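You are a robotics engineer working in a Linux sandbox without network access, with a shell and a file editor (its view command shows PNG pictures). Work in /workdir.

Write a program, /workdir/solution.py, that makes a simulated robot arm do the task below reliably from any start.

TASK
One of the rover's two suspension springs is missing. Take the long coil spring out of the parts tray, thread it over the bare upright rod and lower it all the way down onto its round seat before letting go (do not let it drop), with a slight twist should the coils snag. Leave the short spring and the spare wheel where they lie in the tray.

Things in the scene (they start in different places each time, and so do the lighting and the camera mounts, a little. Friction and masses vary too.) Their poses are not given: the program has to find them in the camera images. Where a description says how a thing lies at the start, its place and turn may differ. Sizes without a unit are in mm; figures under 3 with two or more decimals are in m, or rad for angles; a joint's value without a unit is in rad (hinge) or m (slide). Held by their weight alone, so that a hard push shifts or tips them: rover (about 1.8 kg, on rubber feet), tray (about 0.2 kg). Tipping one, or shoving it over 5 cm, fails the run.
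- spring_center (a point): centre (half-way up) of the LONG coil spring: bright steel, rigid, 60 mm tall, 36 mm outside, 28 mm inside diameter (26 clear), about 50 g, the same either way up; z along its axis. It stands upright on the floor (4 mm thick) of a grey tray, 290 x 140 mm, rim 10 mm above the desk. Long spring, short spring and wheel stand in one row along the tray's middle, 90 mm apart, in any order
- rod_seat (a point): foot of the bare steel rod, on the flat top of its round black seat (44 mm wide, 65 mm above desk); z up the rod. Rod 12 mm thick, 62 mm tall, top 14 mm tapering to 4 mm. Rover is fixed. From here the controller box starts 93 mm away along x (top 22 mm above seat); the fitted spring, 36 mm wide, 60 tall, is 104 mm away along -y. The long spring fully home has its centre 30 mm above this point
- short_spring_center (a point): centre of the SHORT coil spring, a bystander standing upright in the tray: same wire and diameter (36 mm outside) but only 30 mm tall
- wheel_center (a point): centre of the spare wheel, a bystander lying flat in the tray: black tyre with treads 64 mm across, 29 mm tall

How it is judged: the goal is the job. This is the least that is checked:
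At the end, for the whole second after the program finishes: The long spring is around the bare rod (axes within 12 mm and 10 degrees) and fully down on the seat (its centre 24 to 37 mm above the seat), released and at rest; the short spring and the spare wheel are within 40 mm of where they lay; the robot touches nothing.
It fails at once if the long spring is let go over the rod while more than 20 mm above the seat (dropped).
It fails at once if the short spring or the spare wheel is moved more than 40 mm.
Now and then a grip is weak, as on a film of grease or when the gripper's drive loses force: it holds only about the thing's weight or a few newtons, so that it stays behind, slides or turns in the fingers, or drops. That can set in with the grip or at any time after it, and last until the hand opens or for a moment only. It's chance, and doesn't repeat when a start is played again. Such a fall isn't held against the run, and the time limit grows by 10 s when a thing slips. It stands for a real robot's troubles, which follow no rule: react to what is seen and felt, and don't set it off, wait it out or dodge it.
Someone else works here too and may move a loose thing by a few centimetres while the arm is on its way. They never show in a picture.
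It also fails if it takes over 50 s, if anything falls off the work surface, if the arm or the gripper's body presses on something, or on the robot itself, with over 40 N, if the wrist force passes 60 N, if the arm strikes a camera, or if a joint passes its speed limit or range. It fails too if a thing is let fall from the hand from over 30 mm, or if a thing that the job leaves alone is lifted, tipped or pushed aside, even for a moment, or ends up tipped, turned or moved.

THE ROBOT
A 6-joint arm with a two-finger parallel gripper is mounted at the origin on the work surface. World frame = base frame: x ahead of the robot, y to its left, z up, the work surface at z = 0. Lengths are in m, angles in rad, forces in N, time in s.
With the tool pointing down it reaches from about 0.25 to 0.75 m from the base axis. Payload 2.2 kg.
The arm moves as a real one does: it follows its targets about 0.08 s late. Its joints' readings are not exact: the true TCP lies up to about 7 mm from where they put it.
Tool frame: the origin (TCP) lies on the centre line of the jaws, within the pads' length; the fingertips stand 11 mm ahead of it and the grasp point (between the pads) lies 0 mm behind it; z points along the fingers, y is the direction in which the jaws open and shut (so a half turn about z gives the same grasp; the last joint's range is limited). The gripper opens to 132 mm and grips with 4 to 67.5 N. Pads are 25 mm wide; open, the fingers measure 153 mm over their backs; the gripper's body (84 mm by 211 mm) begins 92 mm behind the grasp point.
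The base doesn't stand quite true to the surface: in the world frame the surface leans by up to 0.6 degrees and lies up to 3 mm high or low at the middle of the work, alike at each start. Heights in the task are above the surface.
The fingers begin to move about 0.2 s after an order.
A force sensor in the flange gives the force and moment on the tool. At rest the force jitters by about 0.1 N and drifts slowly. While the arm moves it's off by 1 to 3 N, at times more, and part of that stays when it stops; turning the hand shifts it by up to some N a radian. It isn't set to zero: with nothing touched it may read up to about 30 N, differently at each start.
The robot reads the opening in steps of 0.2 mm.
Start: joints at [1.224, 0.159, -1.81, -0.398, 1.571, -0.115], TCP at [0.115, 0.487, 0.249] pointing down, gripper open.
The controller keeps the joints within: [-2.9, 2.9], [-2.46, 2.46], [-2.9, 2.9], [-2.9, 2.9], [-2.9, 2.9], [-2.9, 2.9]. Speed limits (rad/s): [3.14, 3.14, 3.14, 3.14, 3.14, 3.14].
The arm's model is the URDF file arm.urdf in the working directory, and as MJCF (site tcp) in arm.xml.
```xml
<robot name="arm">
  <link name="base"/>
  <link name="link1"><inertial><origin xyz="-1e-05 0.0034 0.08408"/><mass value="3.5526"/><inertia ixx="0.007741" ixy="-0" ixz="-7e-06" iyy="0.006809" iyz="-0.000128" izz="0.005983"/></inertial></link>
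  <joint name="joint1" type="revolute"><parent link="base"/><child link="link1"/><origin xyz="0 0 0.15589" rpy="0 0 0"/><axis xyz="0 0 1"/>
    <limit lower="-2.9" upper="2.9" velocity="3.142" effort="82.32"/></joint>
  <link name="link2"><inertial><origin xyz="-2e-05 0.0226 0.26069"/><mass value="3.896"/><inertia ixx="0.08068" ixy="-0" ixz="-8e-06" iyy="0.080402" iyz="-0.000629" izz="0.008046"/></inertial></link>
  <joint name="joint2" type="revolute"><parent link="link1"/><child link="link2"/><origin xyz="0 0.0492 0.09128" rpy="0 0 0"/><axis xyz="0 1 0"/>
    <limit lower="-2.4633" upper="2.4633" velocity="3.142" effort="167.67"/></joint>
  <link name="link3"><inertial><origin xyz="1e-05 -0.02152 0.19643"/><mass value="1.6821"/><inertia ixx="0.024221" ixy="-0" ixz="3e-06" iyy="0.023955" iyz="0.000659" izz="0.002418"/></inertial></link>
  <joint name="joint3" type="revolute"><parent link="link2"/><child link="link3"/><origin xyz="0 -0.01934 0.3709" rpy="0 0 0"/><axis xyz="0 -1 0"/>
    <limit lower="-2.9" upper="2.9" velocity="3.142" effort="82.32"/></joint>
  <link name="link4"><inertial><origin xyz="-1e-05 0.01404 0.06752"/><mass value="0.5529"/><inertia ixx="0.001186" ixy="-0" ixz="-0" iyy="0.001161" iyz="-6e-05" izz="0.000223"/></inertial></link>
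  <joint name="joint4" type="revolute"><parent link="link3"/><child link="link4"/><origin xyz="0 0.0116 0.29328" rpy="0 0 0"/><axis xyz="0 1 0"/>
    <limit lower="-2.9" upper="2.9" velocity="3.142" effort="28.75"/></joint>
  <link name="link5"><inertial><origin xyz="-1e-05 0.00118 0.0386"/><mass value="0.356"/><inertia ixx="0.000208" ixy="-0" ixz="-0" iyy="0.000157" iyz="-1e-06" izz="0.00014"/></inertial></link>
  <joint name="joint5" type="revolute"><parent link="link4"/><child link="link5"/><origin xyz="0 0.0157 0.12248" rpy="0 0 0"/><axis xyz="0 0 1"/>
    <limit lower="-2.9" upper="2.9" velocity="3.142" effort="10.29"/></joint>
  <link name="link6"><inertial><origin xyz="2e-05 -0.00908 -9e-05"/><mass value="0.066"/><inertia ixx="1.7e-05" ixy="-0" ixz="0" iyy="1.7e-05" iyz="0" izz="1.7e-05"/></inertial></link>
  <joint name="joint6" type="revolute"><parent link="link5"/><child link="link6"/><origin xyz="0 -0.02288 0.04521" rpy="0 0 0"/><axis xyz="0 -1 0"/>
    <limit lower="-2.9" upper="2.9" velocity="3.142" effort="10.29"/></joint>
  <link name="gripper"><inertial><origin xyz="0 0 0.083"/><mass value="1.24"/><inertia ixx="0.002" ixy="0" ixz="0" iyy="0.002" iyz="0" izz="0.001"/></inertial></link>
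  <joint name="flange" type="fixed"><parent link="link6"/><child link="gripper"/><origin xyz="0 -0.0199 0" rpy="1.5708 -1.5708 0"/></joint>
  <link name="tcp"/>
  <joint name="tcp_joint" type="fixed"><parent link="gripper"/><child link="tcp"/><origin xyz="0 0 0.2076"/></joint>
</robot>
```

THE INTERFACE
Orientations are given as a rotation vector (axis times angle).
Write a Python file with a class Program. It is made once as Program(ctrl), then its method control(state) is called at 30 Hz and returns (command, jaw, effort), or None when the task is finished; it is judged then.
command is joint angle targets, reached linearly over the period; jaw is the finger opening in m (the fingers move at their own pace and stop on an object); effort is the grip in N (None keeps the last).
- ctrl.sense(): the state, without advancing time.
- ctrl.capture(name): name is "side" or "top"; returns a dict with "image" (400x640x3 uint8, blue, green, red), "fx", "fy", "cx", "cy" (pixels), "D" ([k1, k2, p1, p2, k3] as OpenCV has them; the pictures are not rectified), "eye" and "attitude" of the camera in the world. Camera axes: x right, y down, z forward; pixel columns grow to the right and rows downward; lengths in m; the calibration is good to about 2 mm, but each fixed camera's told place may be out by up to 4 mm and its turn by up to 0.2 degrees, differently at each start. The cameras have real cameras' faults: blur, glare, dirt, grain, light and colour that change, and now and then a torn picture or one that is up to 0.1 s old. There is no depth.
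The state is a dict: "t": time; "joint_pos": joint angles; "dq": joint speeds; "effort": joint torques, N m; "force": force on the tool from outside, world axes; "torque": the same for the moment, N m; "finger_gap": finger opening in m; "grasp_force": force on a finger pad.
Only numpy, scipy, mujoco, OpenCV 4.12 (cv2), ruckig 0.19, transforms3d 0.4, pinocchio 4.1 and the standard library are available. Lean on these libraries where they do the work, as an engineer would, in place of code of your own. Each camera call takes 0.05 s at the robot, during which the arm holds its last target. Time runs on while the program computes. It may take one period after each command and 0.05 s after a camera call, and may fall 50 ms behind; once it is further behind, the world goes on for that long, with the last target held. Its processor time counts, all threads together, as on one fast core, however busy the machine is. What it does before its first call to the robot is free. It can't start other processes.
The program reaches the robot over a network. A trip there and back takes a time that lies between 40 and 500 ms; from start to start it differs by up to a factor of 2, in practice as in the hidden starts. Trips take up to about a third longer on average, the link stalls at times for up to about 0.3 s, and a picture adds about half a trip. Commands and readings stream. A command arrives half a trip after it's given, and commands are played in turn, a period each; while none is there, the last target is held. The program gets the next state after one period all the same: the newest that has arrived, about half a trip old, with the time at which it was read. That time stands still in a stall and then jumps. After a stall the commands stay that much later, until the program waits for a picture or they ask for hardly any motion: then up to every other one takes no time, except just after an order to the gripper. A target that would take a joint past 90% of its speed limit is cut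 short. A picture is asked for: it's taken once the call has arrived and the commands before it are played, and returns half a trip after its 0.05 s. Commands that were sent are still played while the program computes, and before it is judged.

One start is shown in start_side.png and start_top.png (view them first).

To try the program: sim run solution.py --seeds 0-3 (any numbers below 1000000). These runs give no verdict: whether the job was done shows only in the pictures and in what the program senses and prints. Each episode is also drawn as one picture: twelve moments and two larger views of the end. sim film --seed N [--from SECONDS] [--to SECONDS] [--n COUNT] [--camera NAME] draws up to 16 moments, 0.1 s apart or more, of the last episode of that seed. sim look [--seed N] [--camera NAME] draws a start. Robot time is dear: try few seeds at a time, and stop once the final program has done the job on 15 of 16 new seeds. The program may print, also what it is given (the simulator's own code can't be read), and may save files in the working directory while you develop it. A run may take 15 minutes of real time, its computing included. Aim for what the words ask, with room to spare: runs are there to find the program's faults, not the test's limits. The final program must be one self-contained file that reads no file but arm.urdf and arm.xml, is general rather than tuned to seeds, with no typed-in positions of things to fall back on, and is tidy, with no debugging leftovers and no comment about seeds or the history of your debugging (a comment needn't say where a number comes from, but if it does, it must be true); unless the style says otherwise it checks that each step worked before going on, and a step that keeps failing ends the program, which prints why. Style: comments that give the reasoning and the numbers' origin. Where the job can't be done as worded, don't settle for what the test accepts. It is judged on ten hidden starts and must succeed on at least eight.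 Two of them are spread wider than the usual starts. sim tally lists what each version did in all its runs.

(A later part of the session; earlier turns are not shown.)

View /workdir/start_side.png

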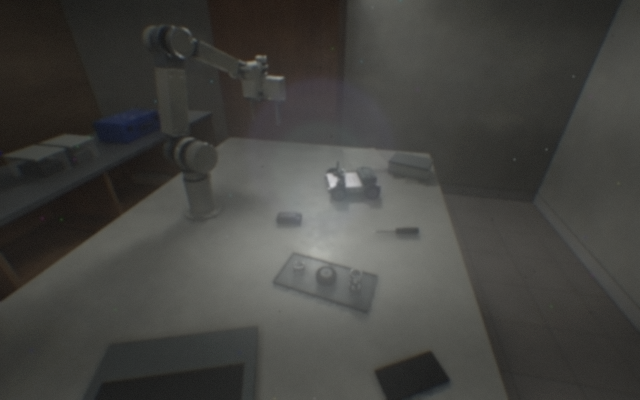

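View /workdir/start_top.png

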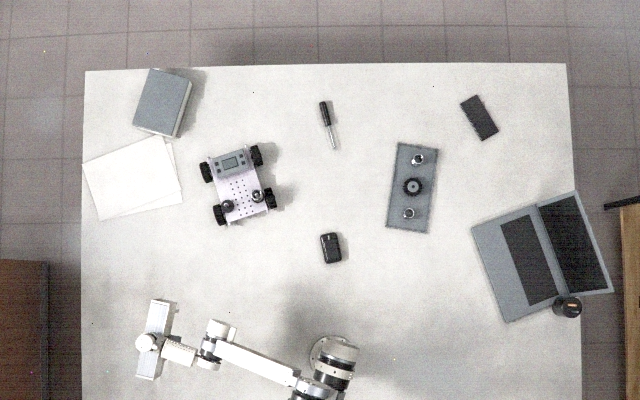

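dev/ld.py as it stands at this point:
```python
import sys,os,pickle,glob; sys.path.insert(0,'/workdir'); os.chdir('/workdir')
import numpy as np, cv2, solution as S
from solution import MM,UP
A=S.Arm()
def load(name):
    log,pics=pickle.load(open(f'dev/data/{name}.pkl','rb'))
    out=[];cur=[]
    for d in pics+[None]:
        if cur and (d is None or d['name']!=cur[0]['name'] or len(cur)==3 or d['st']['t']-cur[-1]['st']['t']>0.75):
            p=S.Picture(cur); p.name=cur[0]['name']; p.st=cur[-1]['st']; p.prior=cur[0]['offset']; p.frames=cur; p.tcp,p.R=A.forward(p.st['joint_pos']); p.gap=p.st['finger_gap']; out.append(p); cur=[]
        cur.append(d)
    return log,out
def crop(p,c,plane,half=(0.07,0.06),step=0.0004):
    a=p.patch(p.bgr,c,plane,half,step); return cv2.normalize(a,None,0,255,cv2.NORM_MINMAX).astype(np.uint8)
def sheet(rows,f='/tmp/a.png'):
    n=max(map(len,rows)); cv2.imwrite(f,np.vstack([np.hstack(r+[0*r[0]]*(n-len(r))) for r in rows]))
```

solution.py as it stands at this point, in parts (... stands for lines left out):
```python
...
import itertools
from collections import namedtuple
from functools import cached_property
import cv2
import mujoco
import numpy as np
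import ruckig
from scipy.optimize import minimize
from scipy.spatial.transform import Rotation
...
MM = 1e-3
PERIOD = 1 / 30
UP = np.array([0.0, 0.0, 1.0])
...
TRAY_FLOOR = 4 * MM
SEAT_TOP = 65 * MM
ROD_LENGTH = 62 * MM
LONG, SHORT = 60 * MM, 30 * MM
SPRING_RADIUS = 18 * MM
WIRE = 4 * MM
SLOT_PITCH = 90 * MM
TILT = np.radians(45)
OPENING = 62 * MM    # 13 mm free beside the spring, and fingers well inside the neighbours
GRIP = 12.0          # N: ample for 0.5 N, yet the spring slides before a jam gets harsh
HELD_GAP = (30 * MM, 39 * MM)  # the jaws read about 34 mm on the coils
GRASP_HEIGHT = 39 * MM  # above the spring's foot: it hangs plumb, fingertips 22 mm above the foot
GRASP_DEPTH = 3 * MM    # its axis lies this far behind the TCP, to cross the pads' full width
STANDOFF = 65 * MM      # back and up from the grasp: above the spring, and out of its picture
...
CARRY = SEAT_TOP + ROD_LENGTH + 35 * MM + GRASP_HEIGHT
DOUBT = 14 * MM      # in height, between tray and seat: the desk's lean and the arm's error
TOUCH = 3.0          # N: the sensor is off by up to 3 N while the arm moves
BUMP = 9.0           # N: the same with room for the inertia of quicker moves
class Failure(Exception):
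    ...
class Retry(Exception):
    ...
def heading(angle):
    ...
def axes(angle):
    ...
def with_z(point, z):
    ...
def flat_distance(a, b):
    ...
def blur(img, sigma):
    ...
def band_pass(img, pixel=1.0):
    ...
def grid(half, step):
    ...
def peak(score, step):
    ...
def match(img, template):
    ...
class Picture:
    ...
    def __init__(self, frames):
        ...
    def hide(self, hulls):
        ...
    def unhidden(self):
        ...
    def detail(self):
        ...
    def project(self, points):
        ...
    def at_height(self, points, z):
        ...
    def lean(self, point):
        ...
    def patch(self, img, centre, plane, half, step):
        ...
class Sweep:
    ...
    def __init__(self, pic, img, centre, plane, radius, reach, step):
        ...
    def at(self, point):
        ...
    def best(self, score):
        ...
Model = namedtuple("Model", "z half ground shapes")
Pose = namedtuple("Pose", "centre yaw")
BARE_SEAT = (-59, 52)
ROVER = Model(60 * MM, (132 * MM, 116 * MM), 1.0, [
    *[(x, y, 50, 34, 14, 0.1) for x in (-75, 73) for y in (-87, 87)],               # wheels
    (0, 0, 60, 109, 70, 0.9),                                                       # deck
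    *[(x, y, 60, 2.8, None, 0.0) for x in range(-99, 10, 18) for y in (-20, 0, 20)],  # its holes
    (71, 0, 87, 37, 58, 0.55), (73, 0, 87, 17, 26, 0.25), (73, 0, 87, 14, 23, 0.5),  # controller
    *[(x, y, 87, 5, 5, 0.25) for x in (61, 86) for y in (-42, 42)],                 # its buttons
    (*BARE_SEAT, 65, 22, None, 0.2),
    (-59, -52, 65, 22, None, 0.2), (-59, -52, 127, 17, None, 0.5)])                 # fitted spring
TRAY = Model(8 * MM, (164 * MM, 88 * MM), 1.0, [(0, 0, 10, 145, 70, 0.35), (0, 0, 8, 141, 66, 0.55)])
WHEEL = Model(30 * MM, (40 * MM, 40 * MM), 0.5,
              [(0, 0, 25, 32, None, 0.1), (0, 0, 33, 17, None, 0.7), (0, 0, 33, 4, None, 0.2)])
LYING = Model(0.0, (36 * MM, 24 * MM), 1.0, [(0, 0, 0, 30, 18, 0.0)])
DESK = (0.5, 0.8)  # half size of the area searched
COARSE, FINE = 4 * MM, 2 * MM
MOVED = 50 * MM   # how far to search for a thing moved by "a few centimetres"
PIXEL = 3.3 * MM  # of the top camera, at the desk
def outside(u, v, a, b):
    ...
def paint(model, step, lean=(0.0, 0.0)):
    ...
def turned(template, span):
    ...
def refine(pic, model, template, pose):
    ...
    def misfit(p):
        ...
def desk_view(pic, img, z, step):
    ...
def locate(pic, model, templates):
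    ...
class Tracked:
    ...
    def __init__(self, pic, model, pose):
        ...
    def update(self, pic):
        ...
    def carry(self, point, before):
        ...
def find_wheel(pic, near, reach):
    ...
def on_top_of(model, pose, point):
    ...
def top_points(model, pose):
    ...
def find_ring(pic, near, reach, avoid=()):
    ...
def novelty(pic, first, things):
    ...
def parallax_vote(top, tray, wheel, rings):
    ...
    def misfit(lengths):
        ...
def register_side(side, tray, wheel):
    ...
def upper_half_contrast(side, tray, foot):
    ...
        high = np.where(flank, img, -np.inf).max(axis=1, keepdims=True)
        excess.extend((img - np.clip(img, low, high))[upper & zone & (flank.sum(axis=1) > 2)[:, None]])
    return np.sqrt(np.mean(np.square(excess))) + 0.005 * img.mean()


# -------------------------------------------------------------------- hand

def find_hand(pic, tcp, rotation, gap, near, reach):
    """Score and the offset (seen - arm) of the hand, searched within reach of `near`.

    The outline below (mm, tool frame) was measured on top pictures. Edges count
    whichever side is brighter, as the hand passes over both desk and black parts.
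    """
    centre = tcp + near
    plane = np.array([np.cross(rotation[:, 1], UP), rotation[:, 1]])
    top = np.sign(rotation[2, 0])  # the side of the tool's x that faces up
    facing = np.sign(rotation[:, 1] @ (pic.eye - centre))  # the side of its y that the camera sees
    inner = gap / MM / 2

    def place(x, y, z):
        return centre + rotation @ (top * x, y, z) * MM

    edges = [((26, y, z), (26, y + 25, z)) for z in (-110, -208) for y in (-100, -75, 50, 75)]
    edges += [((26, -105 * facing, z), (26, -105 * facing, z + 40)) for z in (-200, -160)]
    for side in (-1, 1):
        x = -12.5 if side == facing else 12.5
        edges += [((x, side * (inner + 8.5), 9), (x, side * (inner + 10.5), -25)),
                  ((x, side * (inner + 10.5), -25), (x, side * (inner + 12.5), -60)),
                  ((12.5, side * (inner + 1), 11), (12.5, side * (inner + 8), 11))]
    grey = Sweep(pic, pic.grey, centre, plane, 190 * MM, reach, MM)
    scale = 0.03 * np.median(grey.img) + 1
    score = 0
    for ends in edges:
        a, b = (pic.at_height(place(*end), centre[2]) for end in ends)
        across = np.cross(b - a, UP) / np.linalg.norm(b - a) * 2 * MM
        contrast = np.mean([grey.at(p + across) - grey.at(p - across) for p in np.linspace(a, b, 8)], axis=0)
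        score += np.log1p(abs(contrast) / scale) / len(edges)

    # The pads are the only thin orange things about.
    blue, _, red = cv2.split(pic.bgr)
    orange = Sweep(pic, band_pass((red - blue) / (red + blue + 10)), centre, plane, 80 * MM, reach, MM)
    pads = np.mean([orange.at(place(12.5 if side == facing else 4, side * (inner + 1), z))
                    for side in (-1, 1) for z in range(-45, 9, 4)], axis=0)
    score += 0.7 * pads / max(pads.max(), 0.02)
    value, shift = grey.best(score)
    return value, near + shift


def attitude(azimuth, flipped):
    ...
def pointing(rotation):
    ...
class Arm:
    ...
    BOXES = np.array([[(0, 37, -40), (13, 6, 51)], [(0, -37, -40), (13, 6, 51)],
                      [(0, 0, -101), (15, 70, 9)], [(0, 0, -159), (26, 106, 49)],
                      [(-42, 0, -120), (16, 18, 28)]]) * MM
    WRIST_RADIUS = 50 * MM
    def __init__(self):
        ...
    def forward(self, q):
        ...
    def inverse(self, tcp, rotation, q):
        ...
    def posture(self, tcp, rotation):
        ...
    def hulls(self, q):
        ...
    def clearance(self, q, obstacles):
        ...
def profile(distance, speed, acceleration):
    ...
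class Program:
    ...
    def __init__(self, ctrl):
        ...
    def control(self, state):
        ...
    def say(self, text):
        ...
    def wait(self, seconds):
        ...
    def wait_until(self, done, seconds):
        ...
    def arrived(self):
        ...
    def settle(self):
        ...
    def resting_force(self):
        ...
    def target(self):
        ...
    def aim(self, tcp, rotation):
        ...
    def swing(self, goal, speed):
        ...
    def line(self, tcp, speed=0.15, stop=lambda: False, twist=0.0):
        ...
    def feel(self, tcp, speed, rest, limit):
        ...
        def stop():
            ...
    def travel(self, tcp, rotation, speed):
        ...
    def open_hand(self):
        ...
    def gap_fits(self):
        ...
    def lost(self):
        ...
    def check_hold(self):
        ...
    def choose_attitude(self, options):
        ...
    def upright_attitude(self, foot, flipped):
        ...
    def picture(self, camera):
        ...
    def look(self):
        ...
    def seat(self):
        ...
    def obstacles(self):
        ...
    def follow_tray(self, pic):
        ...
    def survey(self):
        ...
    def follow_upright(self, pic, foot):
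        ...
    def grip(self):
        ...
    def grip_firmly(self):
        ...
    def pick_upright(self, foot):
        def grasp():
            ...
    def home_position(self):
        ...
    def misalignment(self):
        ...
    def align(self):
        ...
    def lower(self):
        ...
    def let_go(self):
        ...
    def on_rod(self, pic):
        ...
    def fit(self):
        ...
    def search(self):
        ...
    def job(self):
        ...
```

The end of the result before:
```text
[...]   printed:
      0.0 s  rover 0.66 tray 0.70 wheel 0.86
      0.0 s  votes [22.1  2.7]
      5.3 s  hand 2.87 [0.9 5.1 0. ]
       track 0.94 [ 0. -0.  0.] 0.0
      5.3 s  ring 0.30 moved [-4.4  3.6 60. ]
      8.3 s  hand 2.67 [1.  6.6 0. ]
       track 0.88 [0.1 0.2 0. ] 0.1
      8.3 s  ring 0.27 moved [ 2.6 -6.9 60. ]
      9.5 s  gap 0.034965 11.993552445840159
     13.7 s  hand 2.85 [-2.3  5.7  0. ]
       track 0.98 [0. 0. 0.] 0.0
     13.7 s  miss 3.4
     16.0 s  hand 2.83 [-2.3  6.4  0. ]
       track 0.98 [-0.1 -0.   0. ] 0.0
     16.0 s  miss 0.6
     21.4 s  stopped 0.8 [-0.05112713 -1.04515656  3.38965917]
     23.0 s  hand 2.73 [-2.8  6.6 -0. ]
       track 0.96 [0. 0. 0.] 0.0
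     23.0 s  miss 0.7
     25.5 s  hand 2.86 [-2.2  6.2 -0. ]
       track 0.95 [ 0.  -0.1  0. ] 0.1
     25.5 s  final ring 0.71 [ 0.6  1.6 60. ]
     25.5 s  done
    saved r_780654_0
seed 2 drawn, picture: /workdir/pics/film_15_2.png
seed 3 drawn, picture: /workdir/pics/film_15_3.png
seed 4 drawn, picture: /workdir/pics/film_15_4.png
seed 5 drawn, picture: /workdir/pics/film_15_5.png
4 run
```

```bash
cd /workdir; cat > dev/v4.py <<'E'
from ld import *
rows=[]
class C:
    def capture(s,n): return s.f[n].pop(0)
c=C(); PR=S.Program(c); PR.state={'t':0}; PR.say=lambda t:0
def surv(P):
    c.f={'top':list(P[0].frames),'side':list(P[1].frames)}; return PR.survey()
if __name__=='__main__':
  for n in sys.argv[1:]:
    log,P=load(n); foot=surv(P); row=[]
    for p in (P[0],P[2],P[3]):
        a=crop(p,foot+0.06*UP,S.axes(0),(0.04,0.04),0.00025); cv2.circle(a,(160,160),64,(0,0,255)); row.append(a)
    rows.append(row)
  sheet([rows[i]+rows[i+1] for i in range(0,len(rows),2)])
E
python dev/v4.py r_336093_1 r_780654_0 r_43547_0 r_270768_0 r_230923_1 r_286252_0
```

View /tmp/a.png

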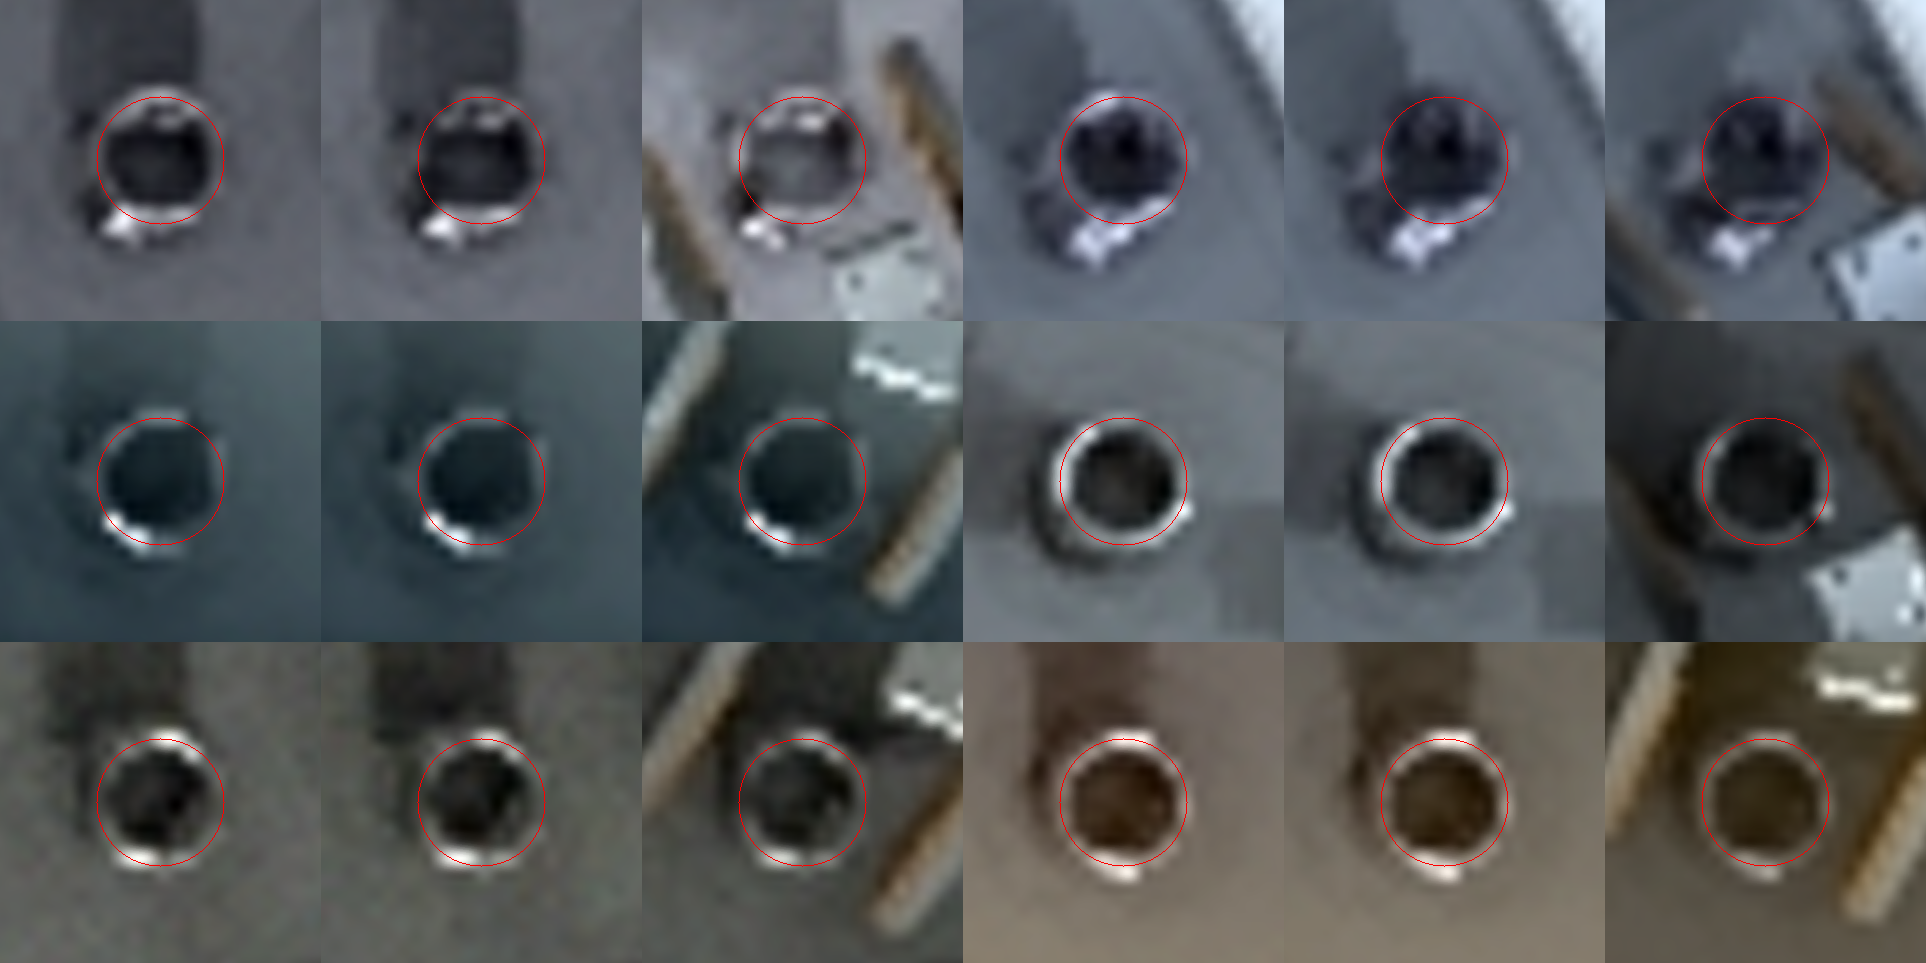

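```bash
cd /workdir; cat > dev/h1.py <<'E'
from ld import *
PP=[]
for f in sorted(glob.glob('dev/data/r_*.pkl')):
    log,P=load(os.path.basename(f)[:-4])
    for p in P[2:]:
        if p.name=='top' and abs(p.R[2,0])>0.5 and p.R[2,0]<0:
            sc,p.off=S.find_hand(p,p.tcp,p.R,p.gap,p.prior,0.024); PP.append(p)
print(len(PP))
# mean edge strength on the plane of the fingers' upper face, by view class
groups={}
for p in PP:
    c=p.tcp+p.off; v=p.R.T@(p.eye-c); v/=np.linalg.norm(v); eff=np.degrees(np.arctan2(-v[0],-v[2]))
    key=(eff>45,v[1]>0,p.gap>0.045)
    g=p.patch(p.grey,c+p.R@(-12.5,0,-95)*MM,(p.R[:,2],p.R[:,1]),(0.125,0.12),0.0005)
    g=np.log(g+10); m=np.hypot(cv2.Sobel(g,cv2.CV_32F,1,0),cv2.Sobel(g,cv2.CV_32F,0,1)); m=np.tanh(m/0.5)
    groups.setdefault(key,[]).append((m,eff,v[1]/-v[0]))
row=[]
for k in sorted(groups):
    G=groups[k]; a=cv2.cvtColor((np.clip(np.mean([x[0] for x in G],0)*330,0,255)).astype(np.uint8),cv2.COLOR_GRAY2BGR)
    for z in range(-220,30,20): x=(z+220)*2; cv2.line(a,(x,0),(x,10),(0,0,255)); cv2.putText(a,str(z),(x-15,22),0,0.33,(0,255,255))
    for y in range(-100,120,20): x=(y+120)*2; cv2.line(a,(0,x),(10,x),(0,0,255)); cv2.putText(a,str(y),(12,x+3),0,0.33,(0,255,255))
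    cv2.putText(a,'n=%d eff=%.0f ty=%.2f'%(len(G),np.mean([x[1] for x in G]),np.mean([x[2] for x in G])),(280,470),0,0.5,(0,255,0)); row.append(a)
sheet([row[:4],row[4:]])
E
python dev/h1.py
```

View /tmp/a.png

```text
49
/workdir/dev/h1.py:15: RuntimeWarning: invalid value encountered in log
  g=np.log(g+10); m=np.hypot(cv2.Sobel(g,cv2.CV_32F,1,0),cv2.Sobel(g,cv2.CV_32F,0,1)); m=np.tanh(m/0.5)
/workdir/dev/h1.py:19: RuntimeWarning: invalid value encountered in cast
  G=groups[k]; a=cv2.cvtColor((np.clip(np.mean([x[0] for x in G],0)*330,0,255)).astype(np.uint8),cv2.COLOR_GRAY2BGR)
```

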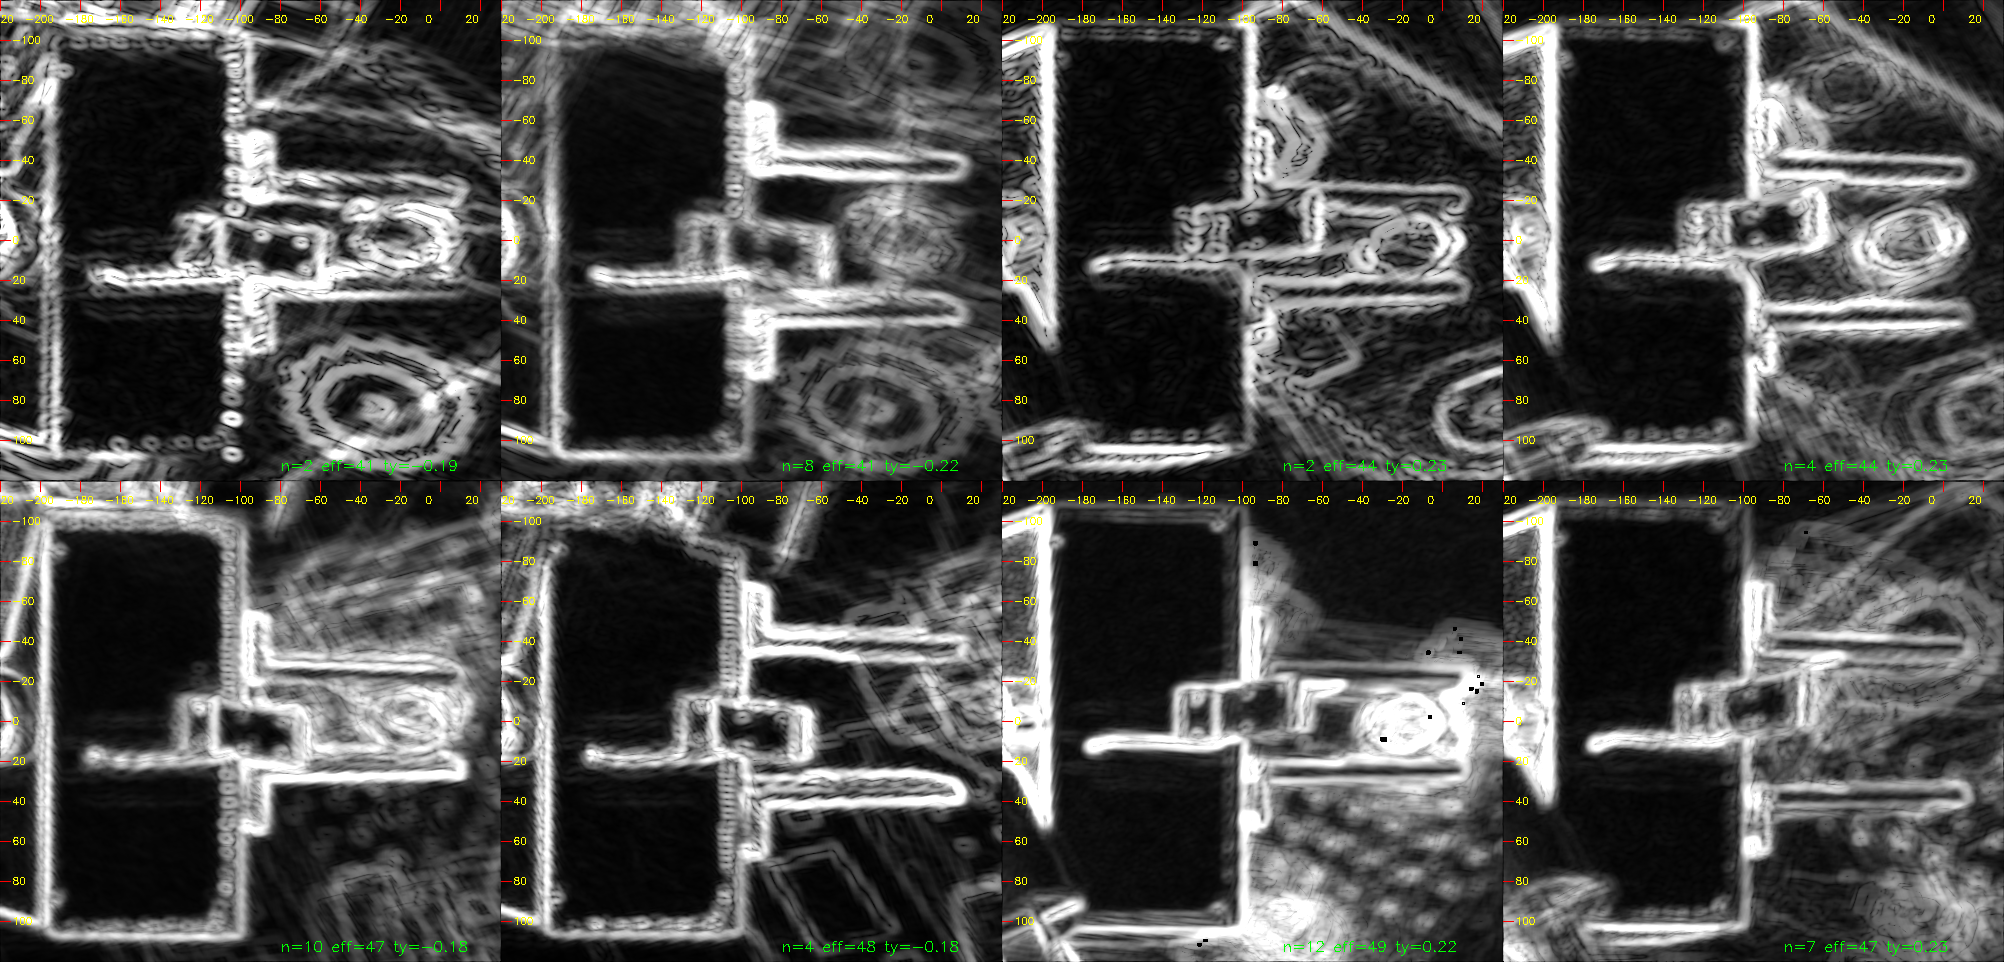

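```bash
cd /workdir; python - <<'E'
s=open('solution.py').read()
a=s.index("def find_hand(");b=s.index("    grey = Sweep(pic, pic.grey, centre")
s=s[:a]+'''def hand_edges(inner, facing, bracket):
    """Straight edges of the hand as pairs of (height, y, z): mm in the tool frame, with
    the height along whichever of +x and -x faces up. Measured on averaged top pictures.

    `inner` is half the jaw gap and `facing` the side of y that the camera sees.
    """
    edges = [((26, y, z), (26, y + 25, z)) for z in (-110, -209) for y in (-100, -75, 50, 75)]  # body
    edges += [((26, -105 * facing, z), (26, -105 * facing, z + 40)) for z in (-200, -160)]
    for side in (-1, 1):
        outline = 0 if side == facing else 12.5  # the finger's flank shows on one side only
        for z0, z1 in ((9, -20), (-20, -50), (-50, -80)):
            edges.append(tuple((outline, side * (inner + 8 - 0.04 * z), z) for z in (z0, z1)))
        edges += [((12.5, side * (inner + 1), 11), (12.5, side * (inner + 7), 11)),      # fingertip
                  ((12.5, side * (inner + 16), -85), (12.5, side * (inner + 36), -85))]  # carriage
    if bracket:
        edges += [((29, -12, -147), (29, 8, -147)), ((55, -12, -106), (55, 9, -106)),
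                  ((29, -14.5, -145), (29, -14.5, -130)), ((32, -15, -126), (50, -15, -109)),
                  *[((32, y, -190), (34, y, -150)) for y in (13, 17.5)]]                 # its cable
    return edges


def find_hand(pic, tcp, rotation, gap, near, reach):
    """Score and the offset (seen - arm) of the hand, searched within reach of `near`.

    Edges count whichever side is brighter, as the hand passes over both desk and black parts.
    """
    centre = tcp + near
    plane = np.array([pointing(rotation), rotation[:, 1]])
    top = np.sign(rotation[2, 0])
    facing = np.sign(rotation[:, 1] @ (pic.eye - centre))
    inner = gap / MM / 2
    edges = hand_edges(inner, facing, bracket=top < 0)

    def place(height, y, z):
        return centre + rotation @ (top * height, y, z) * MM

'''+s[b:]
open('solution.py','w').write(s)
E
cat > dev/h2.py <<'E'
from ld import *
PP=[];res={}
ds=np.arange(-4,4.1,0.5)
for f in sorted(glob.glob('dev/data/r_*.pkl')):
    log,P=load(os.path.basename(f)[:-4]); o=[]
    for p in P[2:]:
        if p.name=='top' and p.R[2,0]<-0.5:
            sc,p.off=S.find_hand(p,p.tcp,p.R,p.gap,p.prior,0.024); PP.append(p); o.append('%.1f(%.1f,%.1f)'%(sc,*p.off[:2]*1000))
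    print(os.path.basename(f),*o)
for p in PP:
    c=p.tcp+p.off; v=p.R.T@(p.eye-c); eff=np.degrees(np.arctan2(-v[0],-v[2])); fc=np.sign(v[1])
    for i,e in enumerate(S.hand_edges(p.gap*500,fc,True)):
        e=np.array(e)*(-1,1,1)*MM; n=p.R[:,1] if abs(e[0,2]-e[1,2])>1e-3 else p.R[:,2]/0.707
        pts=np.linspace(*(c+e@p.R.T),8)
        def g(d): return cv2.remap(p.grey,p.project(pts[None]+d[:,None,None]*MM*n).astype(np.float32),None,cv2.INTER_CUBIC)
        r=np.log1p(abs((g(ds+2)-g(ds-2)).mean(1))/(0.03*np.median(g(ds))+1))
        res.setdefault(i,{}).setdefault((fc>0,eff>45.5),[]).append(r)
for i,e in enumerate(S.hand_edges(17,1,True)):
    print(i,np.round(e).tolist(),' | '.join('%4.1f (%.1f)'%(ds[np.mean(res[i][k],0).argmax()],np.mean(res[i][k],0).max()) for k in sorted(res[i])))
E
python dev/h2.py
```

```text
r_230923_0.pkl 2.4(8.1,5.5) 2.7(7.4,5.4) 2.7(7.6,5.3) 2.6(10.6,2.6) 2.8(10.4,3.1) 2.9(10.2,3.0)
r_230923_1.pkl 2.3(8.4,5.4) 2.8(7.4,5.3) 2.6(10.7,3.0) 2.8(10.3,2.7) 2.6(10.4,3.6) 2.7(10.6,2.9) 2.7(10.3,3.1)
r_270768_0.pkl 2.4(-0.8,17.7) 2.2(-0.2,16.8) 2.1(-1.0,14.6) 2.7(-3.3,14.9) 2.6(-3.2,14.8) 2.5(-4.0,14.7)
r_286252_0.pkl 2.6(-3.0,1.6) 2.7(-3.7,1.7) 2.2(-1.7,2.5) 2.2(-2.4,1.2) 2.1(-2.2,1.3) 2.6(-2.2,2.2)
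r_336093_0.pkl 2.7(3.0,-0.2) 2.3(3.4,-0.2) 2.3(2.5,-0.0) 2.8(-1.4,3.1) 2.8(-0.0,1.1) 2.7(-1.4,2.7)
r_336093_1.pkl 2.7(3.0,-0.2) 2.4(3.4,-0.2) 2.8(-1.3,3.1) 2.8(-1.4,2.5) 2.7(-0.1,1.1) 2.6(-2.1,2.1)
r_43547_0.pkl 2.1(5.4,6.5) 2.3(3.9,6.4) 2.2(4.0,6.0) 2.5(5.6,6.4) 2.4(5.5,6.8) 2.3(5.8,6.4)
r_780654_0.pkl 2.8(0.8,4.8) 2.5(1.6,6.2) 2.8(-1.4,6.1) 2.8(-1.5,6.5) 2.8(-1.6,6.5) 2.8(-2.6,6.5)
0 [[26, -100, -110], [26, -75, -110]]  0.0 (2.2) |  0.5 (2.1) |  0.5 (2.4) |  0.5 (2.1)
1 [[26, -75, -110], [26, -50, -110]] -1.5 (2.2) | -2.0 (1.8) |  0.0 (2.7) |  0.5 (2.8)
2 [[26, 50, -110], [26, 75, -110]] -1.0 (2.0) |  0.0 (2.1) | -0.5 (2.4) |  0.0 (2.9)
3 [[26, 75, -110], [26, 100, -110]] -1.0 (1.9) |  0.0 (2.5) |  0.0 (2.1) |  0.0 (2.9)
4 [[26, -100, -209], [26, -75, -209]] -3.5 (2.1) | -4.0 (2.2) |  0.5 (3.4) |  0.5 (3.5)
5 [[26, -75, -209], [26, -50, -209]]  0.5 (1.9) |  1.0 (2.7) |  0.5 (3.5) |  0.5 (3.7)
6 [[26, 50, -209], [26, 75, -209]]  1.0 (2.4) |  0.0 (2.4) | -2.5 (0.8) |  2.5 (1.3)
7 [[26, 75, -209], [26, 100, -209]]  1.0 (2.3) |  0.0 (2.2) |  4.0 (0.6) | -4.0 (0.9)
8 [[26, -105, -200], [26, -105, -160]] -1.0 (2.2) | -2.0 (2.3) | -0.5 (1.4) |  0.5 (1.4)
9 [[26, -105, -160], [26, -105, -120]]  0.0 (1.7) | -1.5 (2.3) |  0.0 (1.4) |  0.5 (1.4)
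10 [[12.0, -25.0, 9.0], [12.0, -26.0, -20.0]] -3.5 (2.1) | -0.5 (2.5) | -1.0 (2.2) | -1.5 (2.1)
11 [[12.0, -26.0, -20.0], [12.0, -27.0, -50.0]] -3.5 (2.4) |  0.0 (2.6) | -0.5 (2.3) | -1.0 (1.8)
12 [[12.0, -27.0, -50.0], [12.0, -28.0, -80.0]] -0.5 (2.2) |  0.0 (2.6) | -0.5 (2.5) | -1.0 (1.7)
13 [[12.0, -18.0, 11.0], [12.0, -24.0, 11.0]]  0.0 (2.1) |  2.0 (2.1) |  1.0 (2.2) |  1.0 (2.5)
14 [[12.0, -33.0, -85.0], [12.0, -53.0, -85.0]]  0.0 (2.6) |  0.0 (2.6) | -0.5 (2.9) | -4.0 (2.6)
15 [[0.0, 25.0, 9.0], [0.0, 26.0, -20.0]]  1.5 (2.2) |  1.0 (3.2) |  0.0 (2.2) |  1.0 (2.1)
16 [[0.0, 26.0, -20.0], [0.0, 27.0, -50.0]]  1.0 (2.4) |  0.5 (3.0) | -0.5 (2.2) |  0.0 (2.1)
17 [[0.0, 27.0, -50.0], [0.0, 28.0, -80.0]]  0.0 (2.6) | -0.5 (2.9) |  0.0 (1.6) | -1.0 (2.0)
18 [[12.0, 18.0, 11.0], [12.0, 24.0, 11.0]] -0.5 (1.8) |  0.5 (3.0) |  0.0 (2.0) |  0.0 (2.2)
19 [[12.0, 33.0, -85.0], [12.0, 53.0, -85.0]]  0.0 (2.4) | -0.5 (2.6) | -1.0 (2.4) | -1.5 (2.3)
20 [[29, -12, -147], [29, 8, -147]]  4.0 (1.9) |  4.0 (1.8) | -1.0 (1.6) |  0.5 (2.4)
21 [[55, -12, -106], [55, 9, -106]] -2.0 (2.5) | -0.5 (3.1) |  1.0 (2.9) |  0.0 (2.5)
22 [[29.0, -14.0, -145.0], [29.0, -14.0, -130.0]] -0.5 (2.2) | -1.5 (1.7) |  1.0 (1.8) |  1.0 (2.3)
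23 [[32, -15, -126], [50, -15, -109]]  1.5 (2.1) |  2.0 (2.6) |  0.5 (1.3) |  1.0 (2.0)
24 [[32, 13, -190], [34, 13, -150]]  4.0 (2.4) |  4.0 (2.1) | -0.5 (2.4) | -1.0 (2.6)
25 [[32.0, 18.0, -190.0], [34.0, 18.0, -150.0]] -0.5 (2.3) | -0.5 (2.1) |  0.0 (2.2) | -0.5 (2.5)
```

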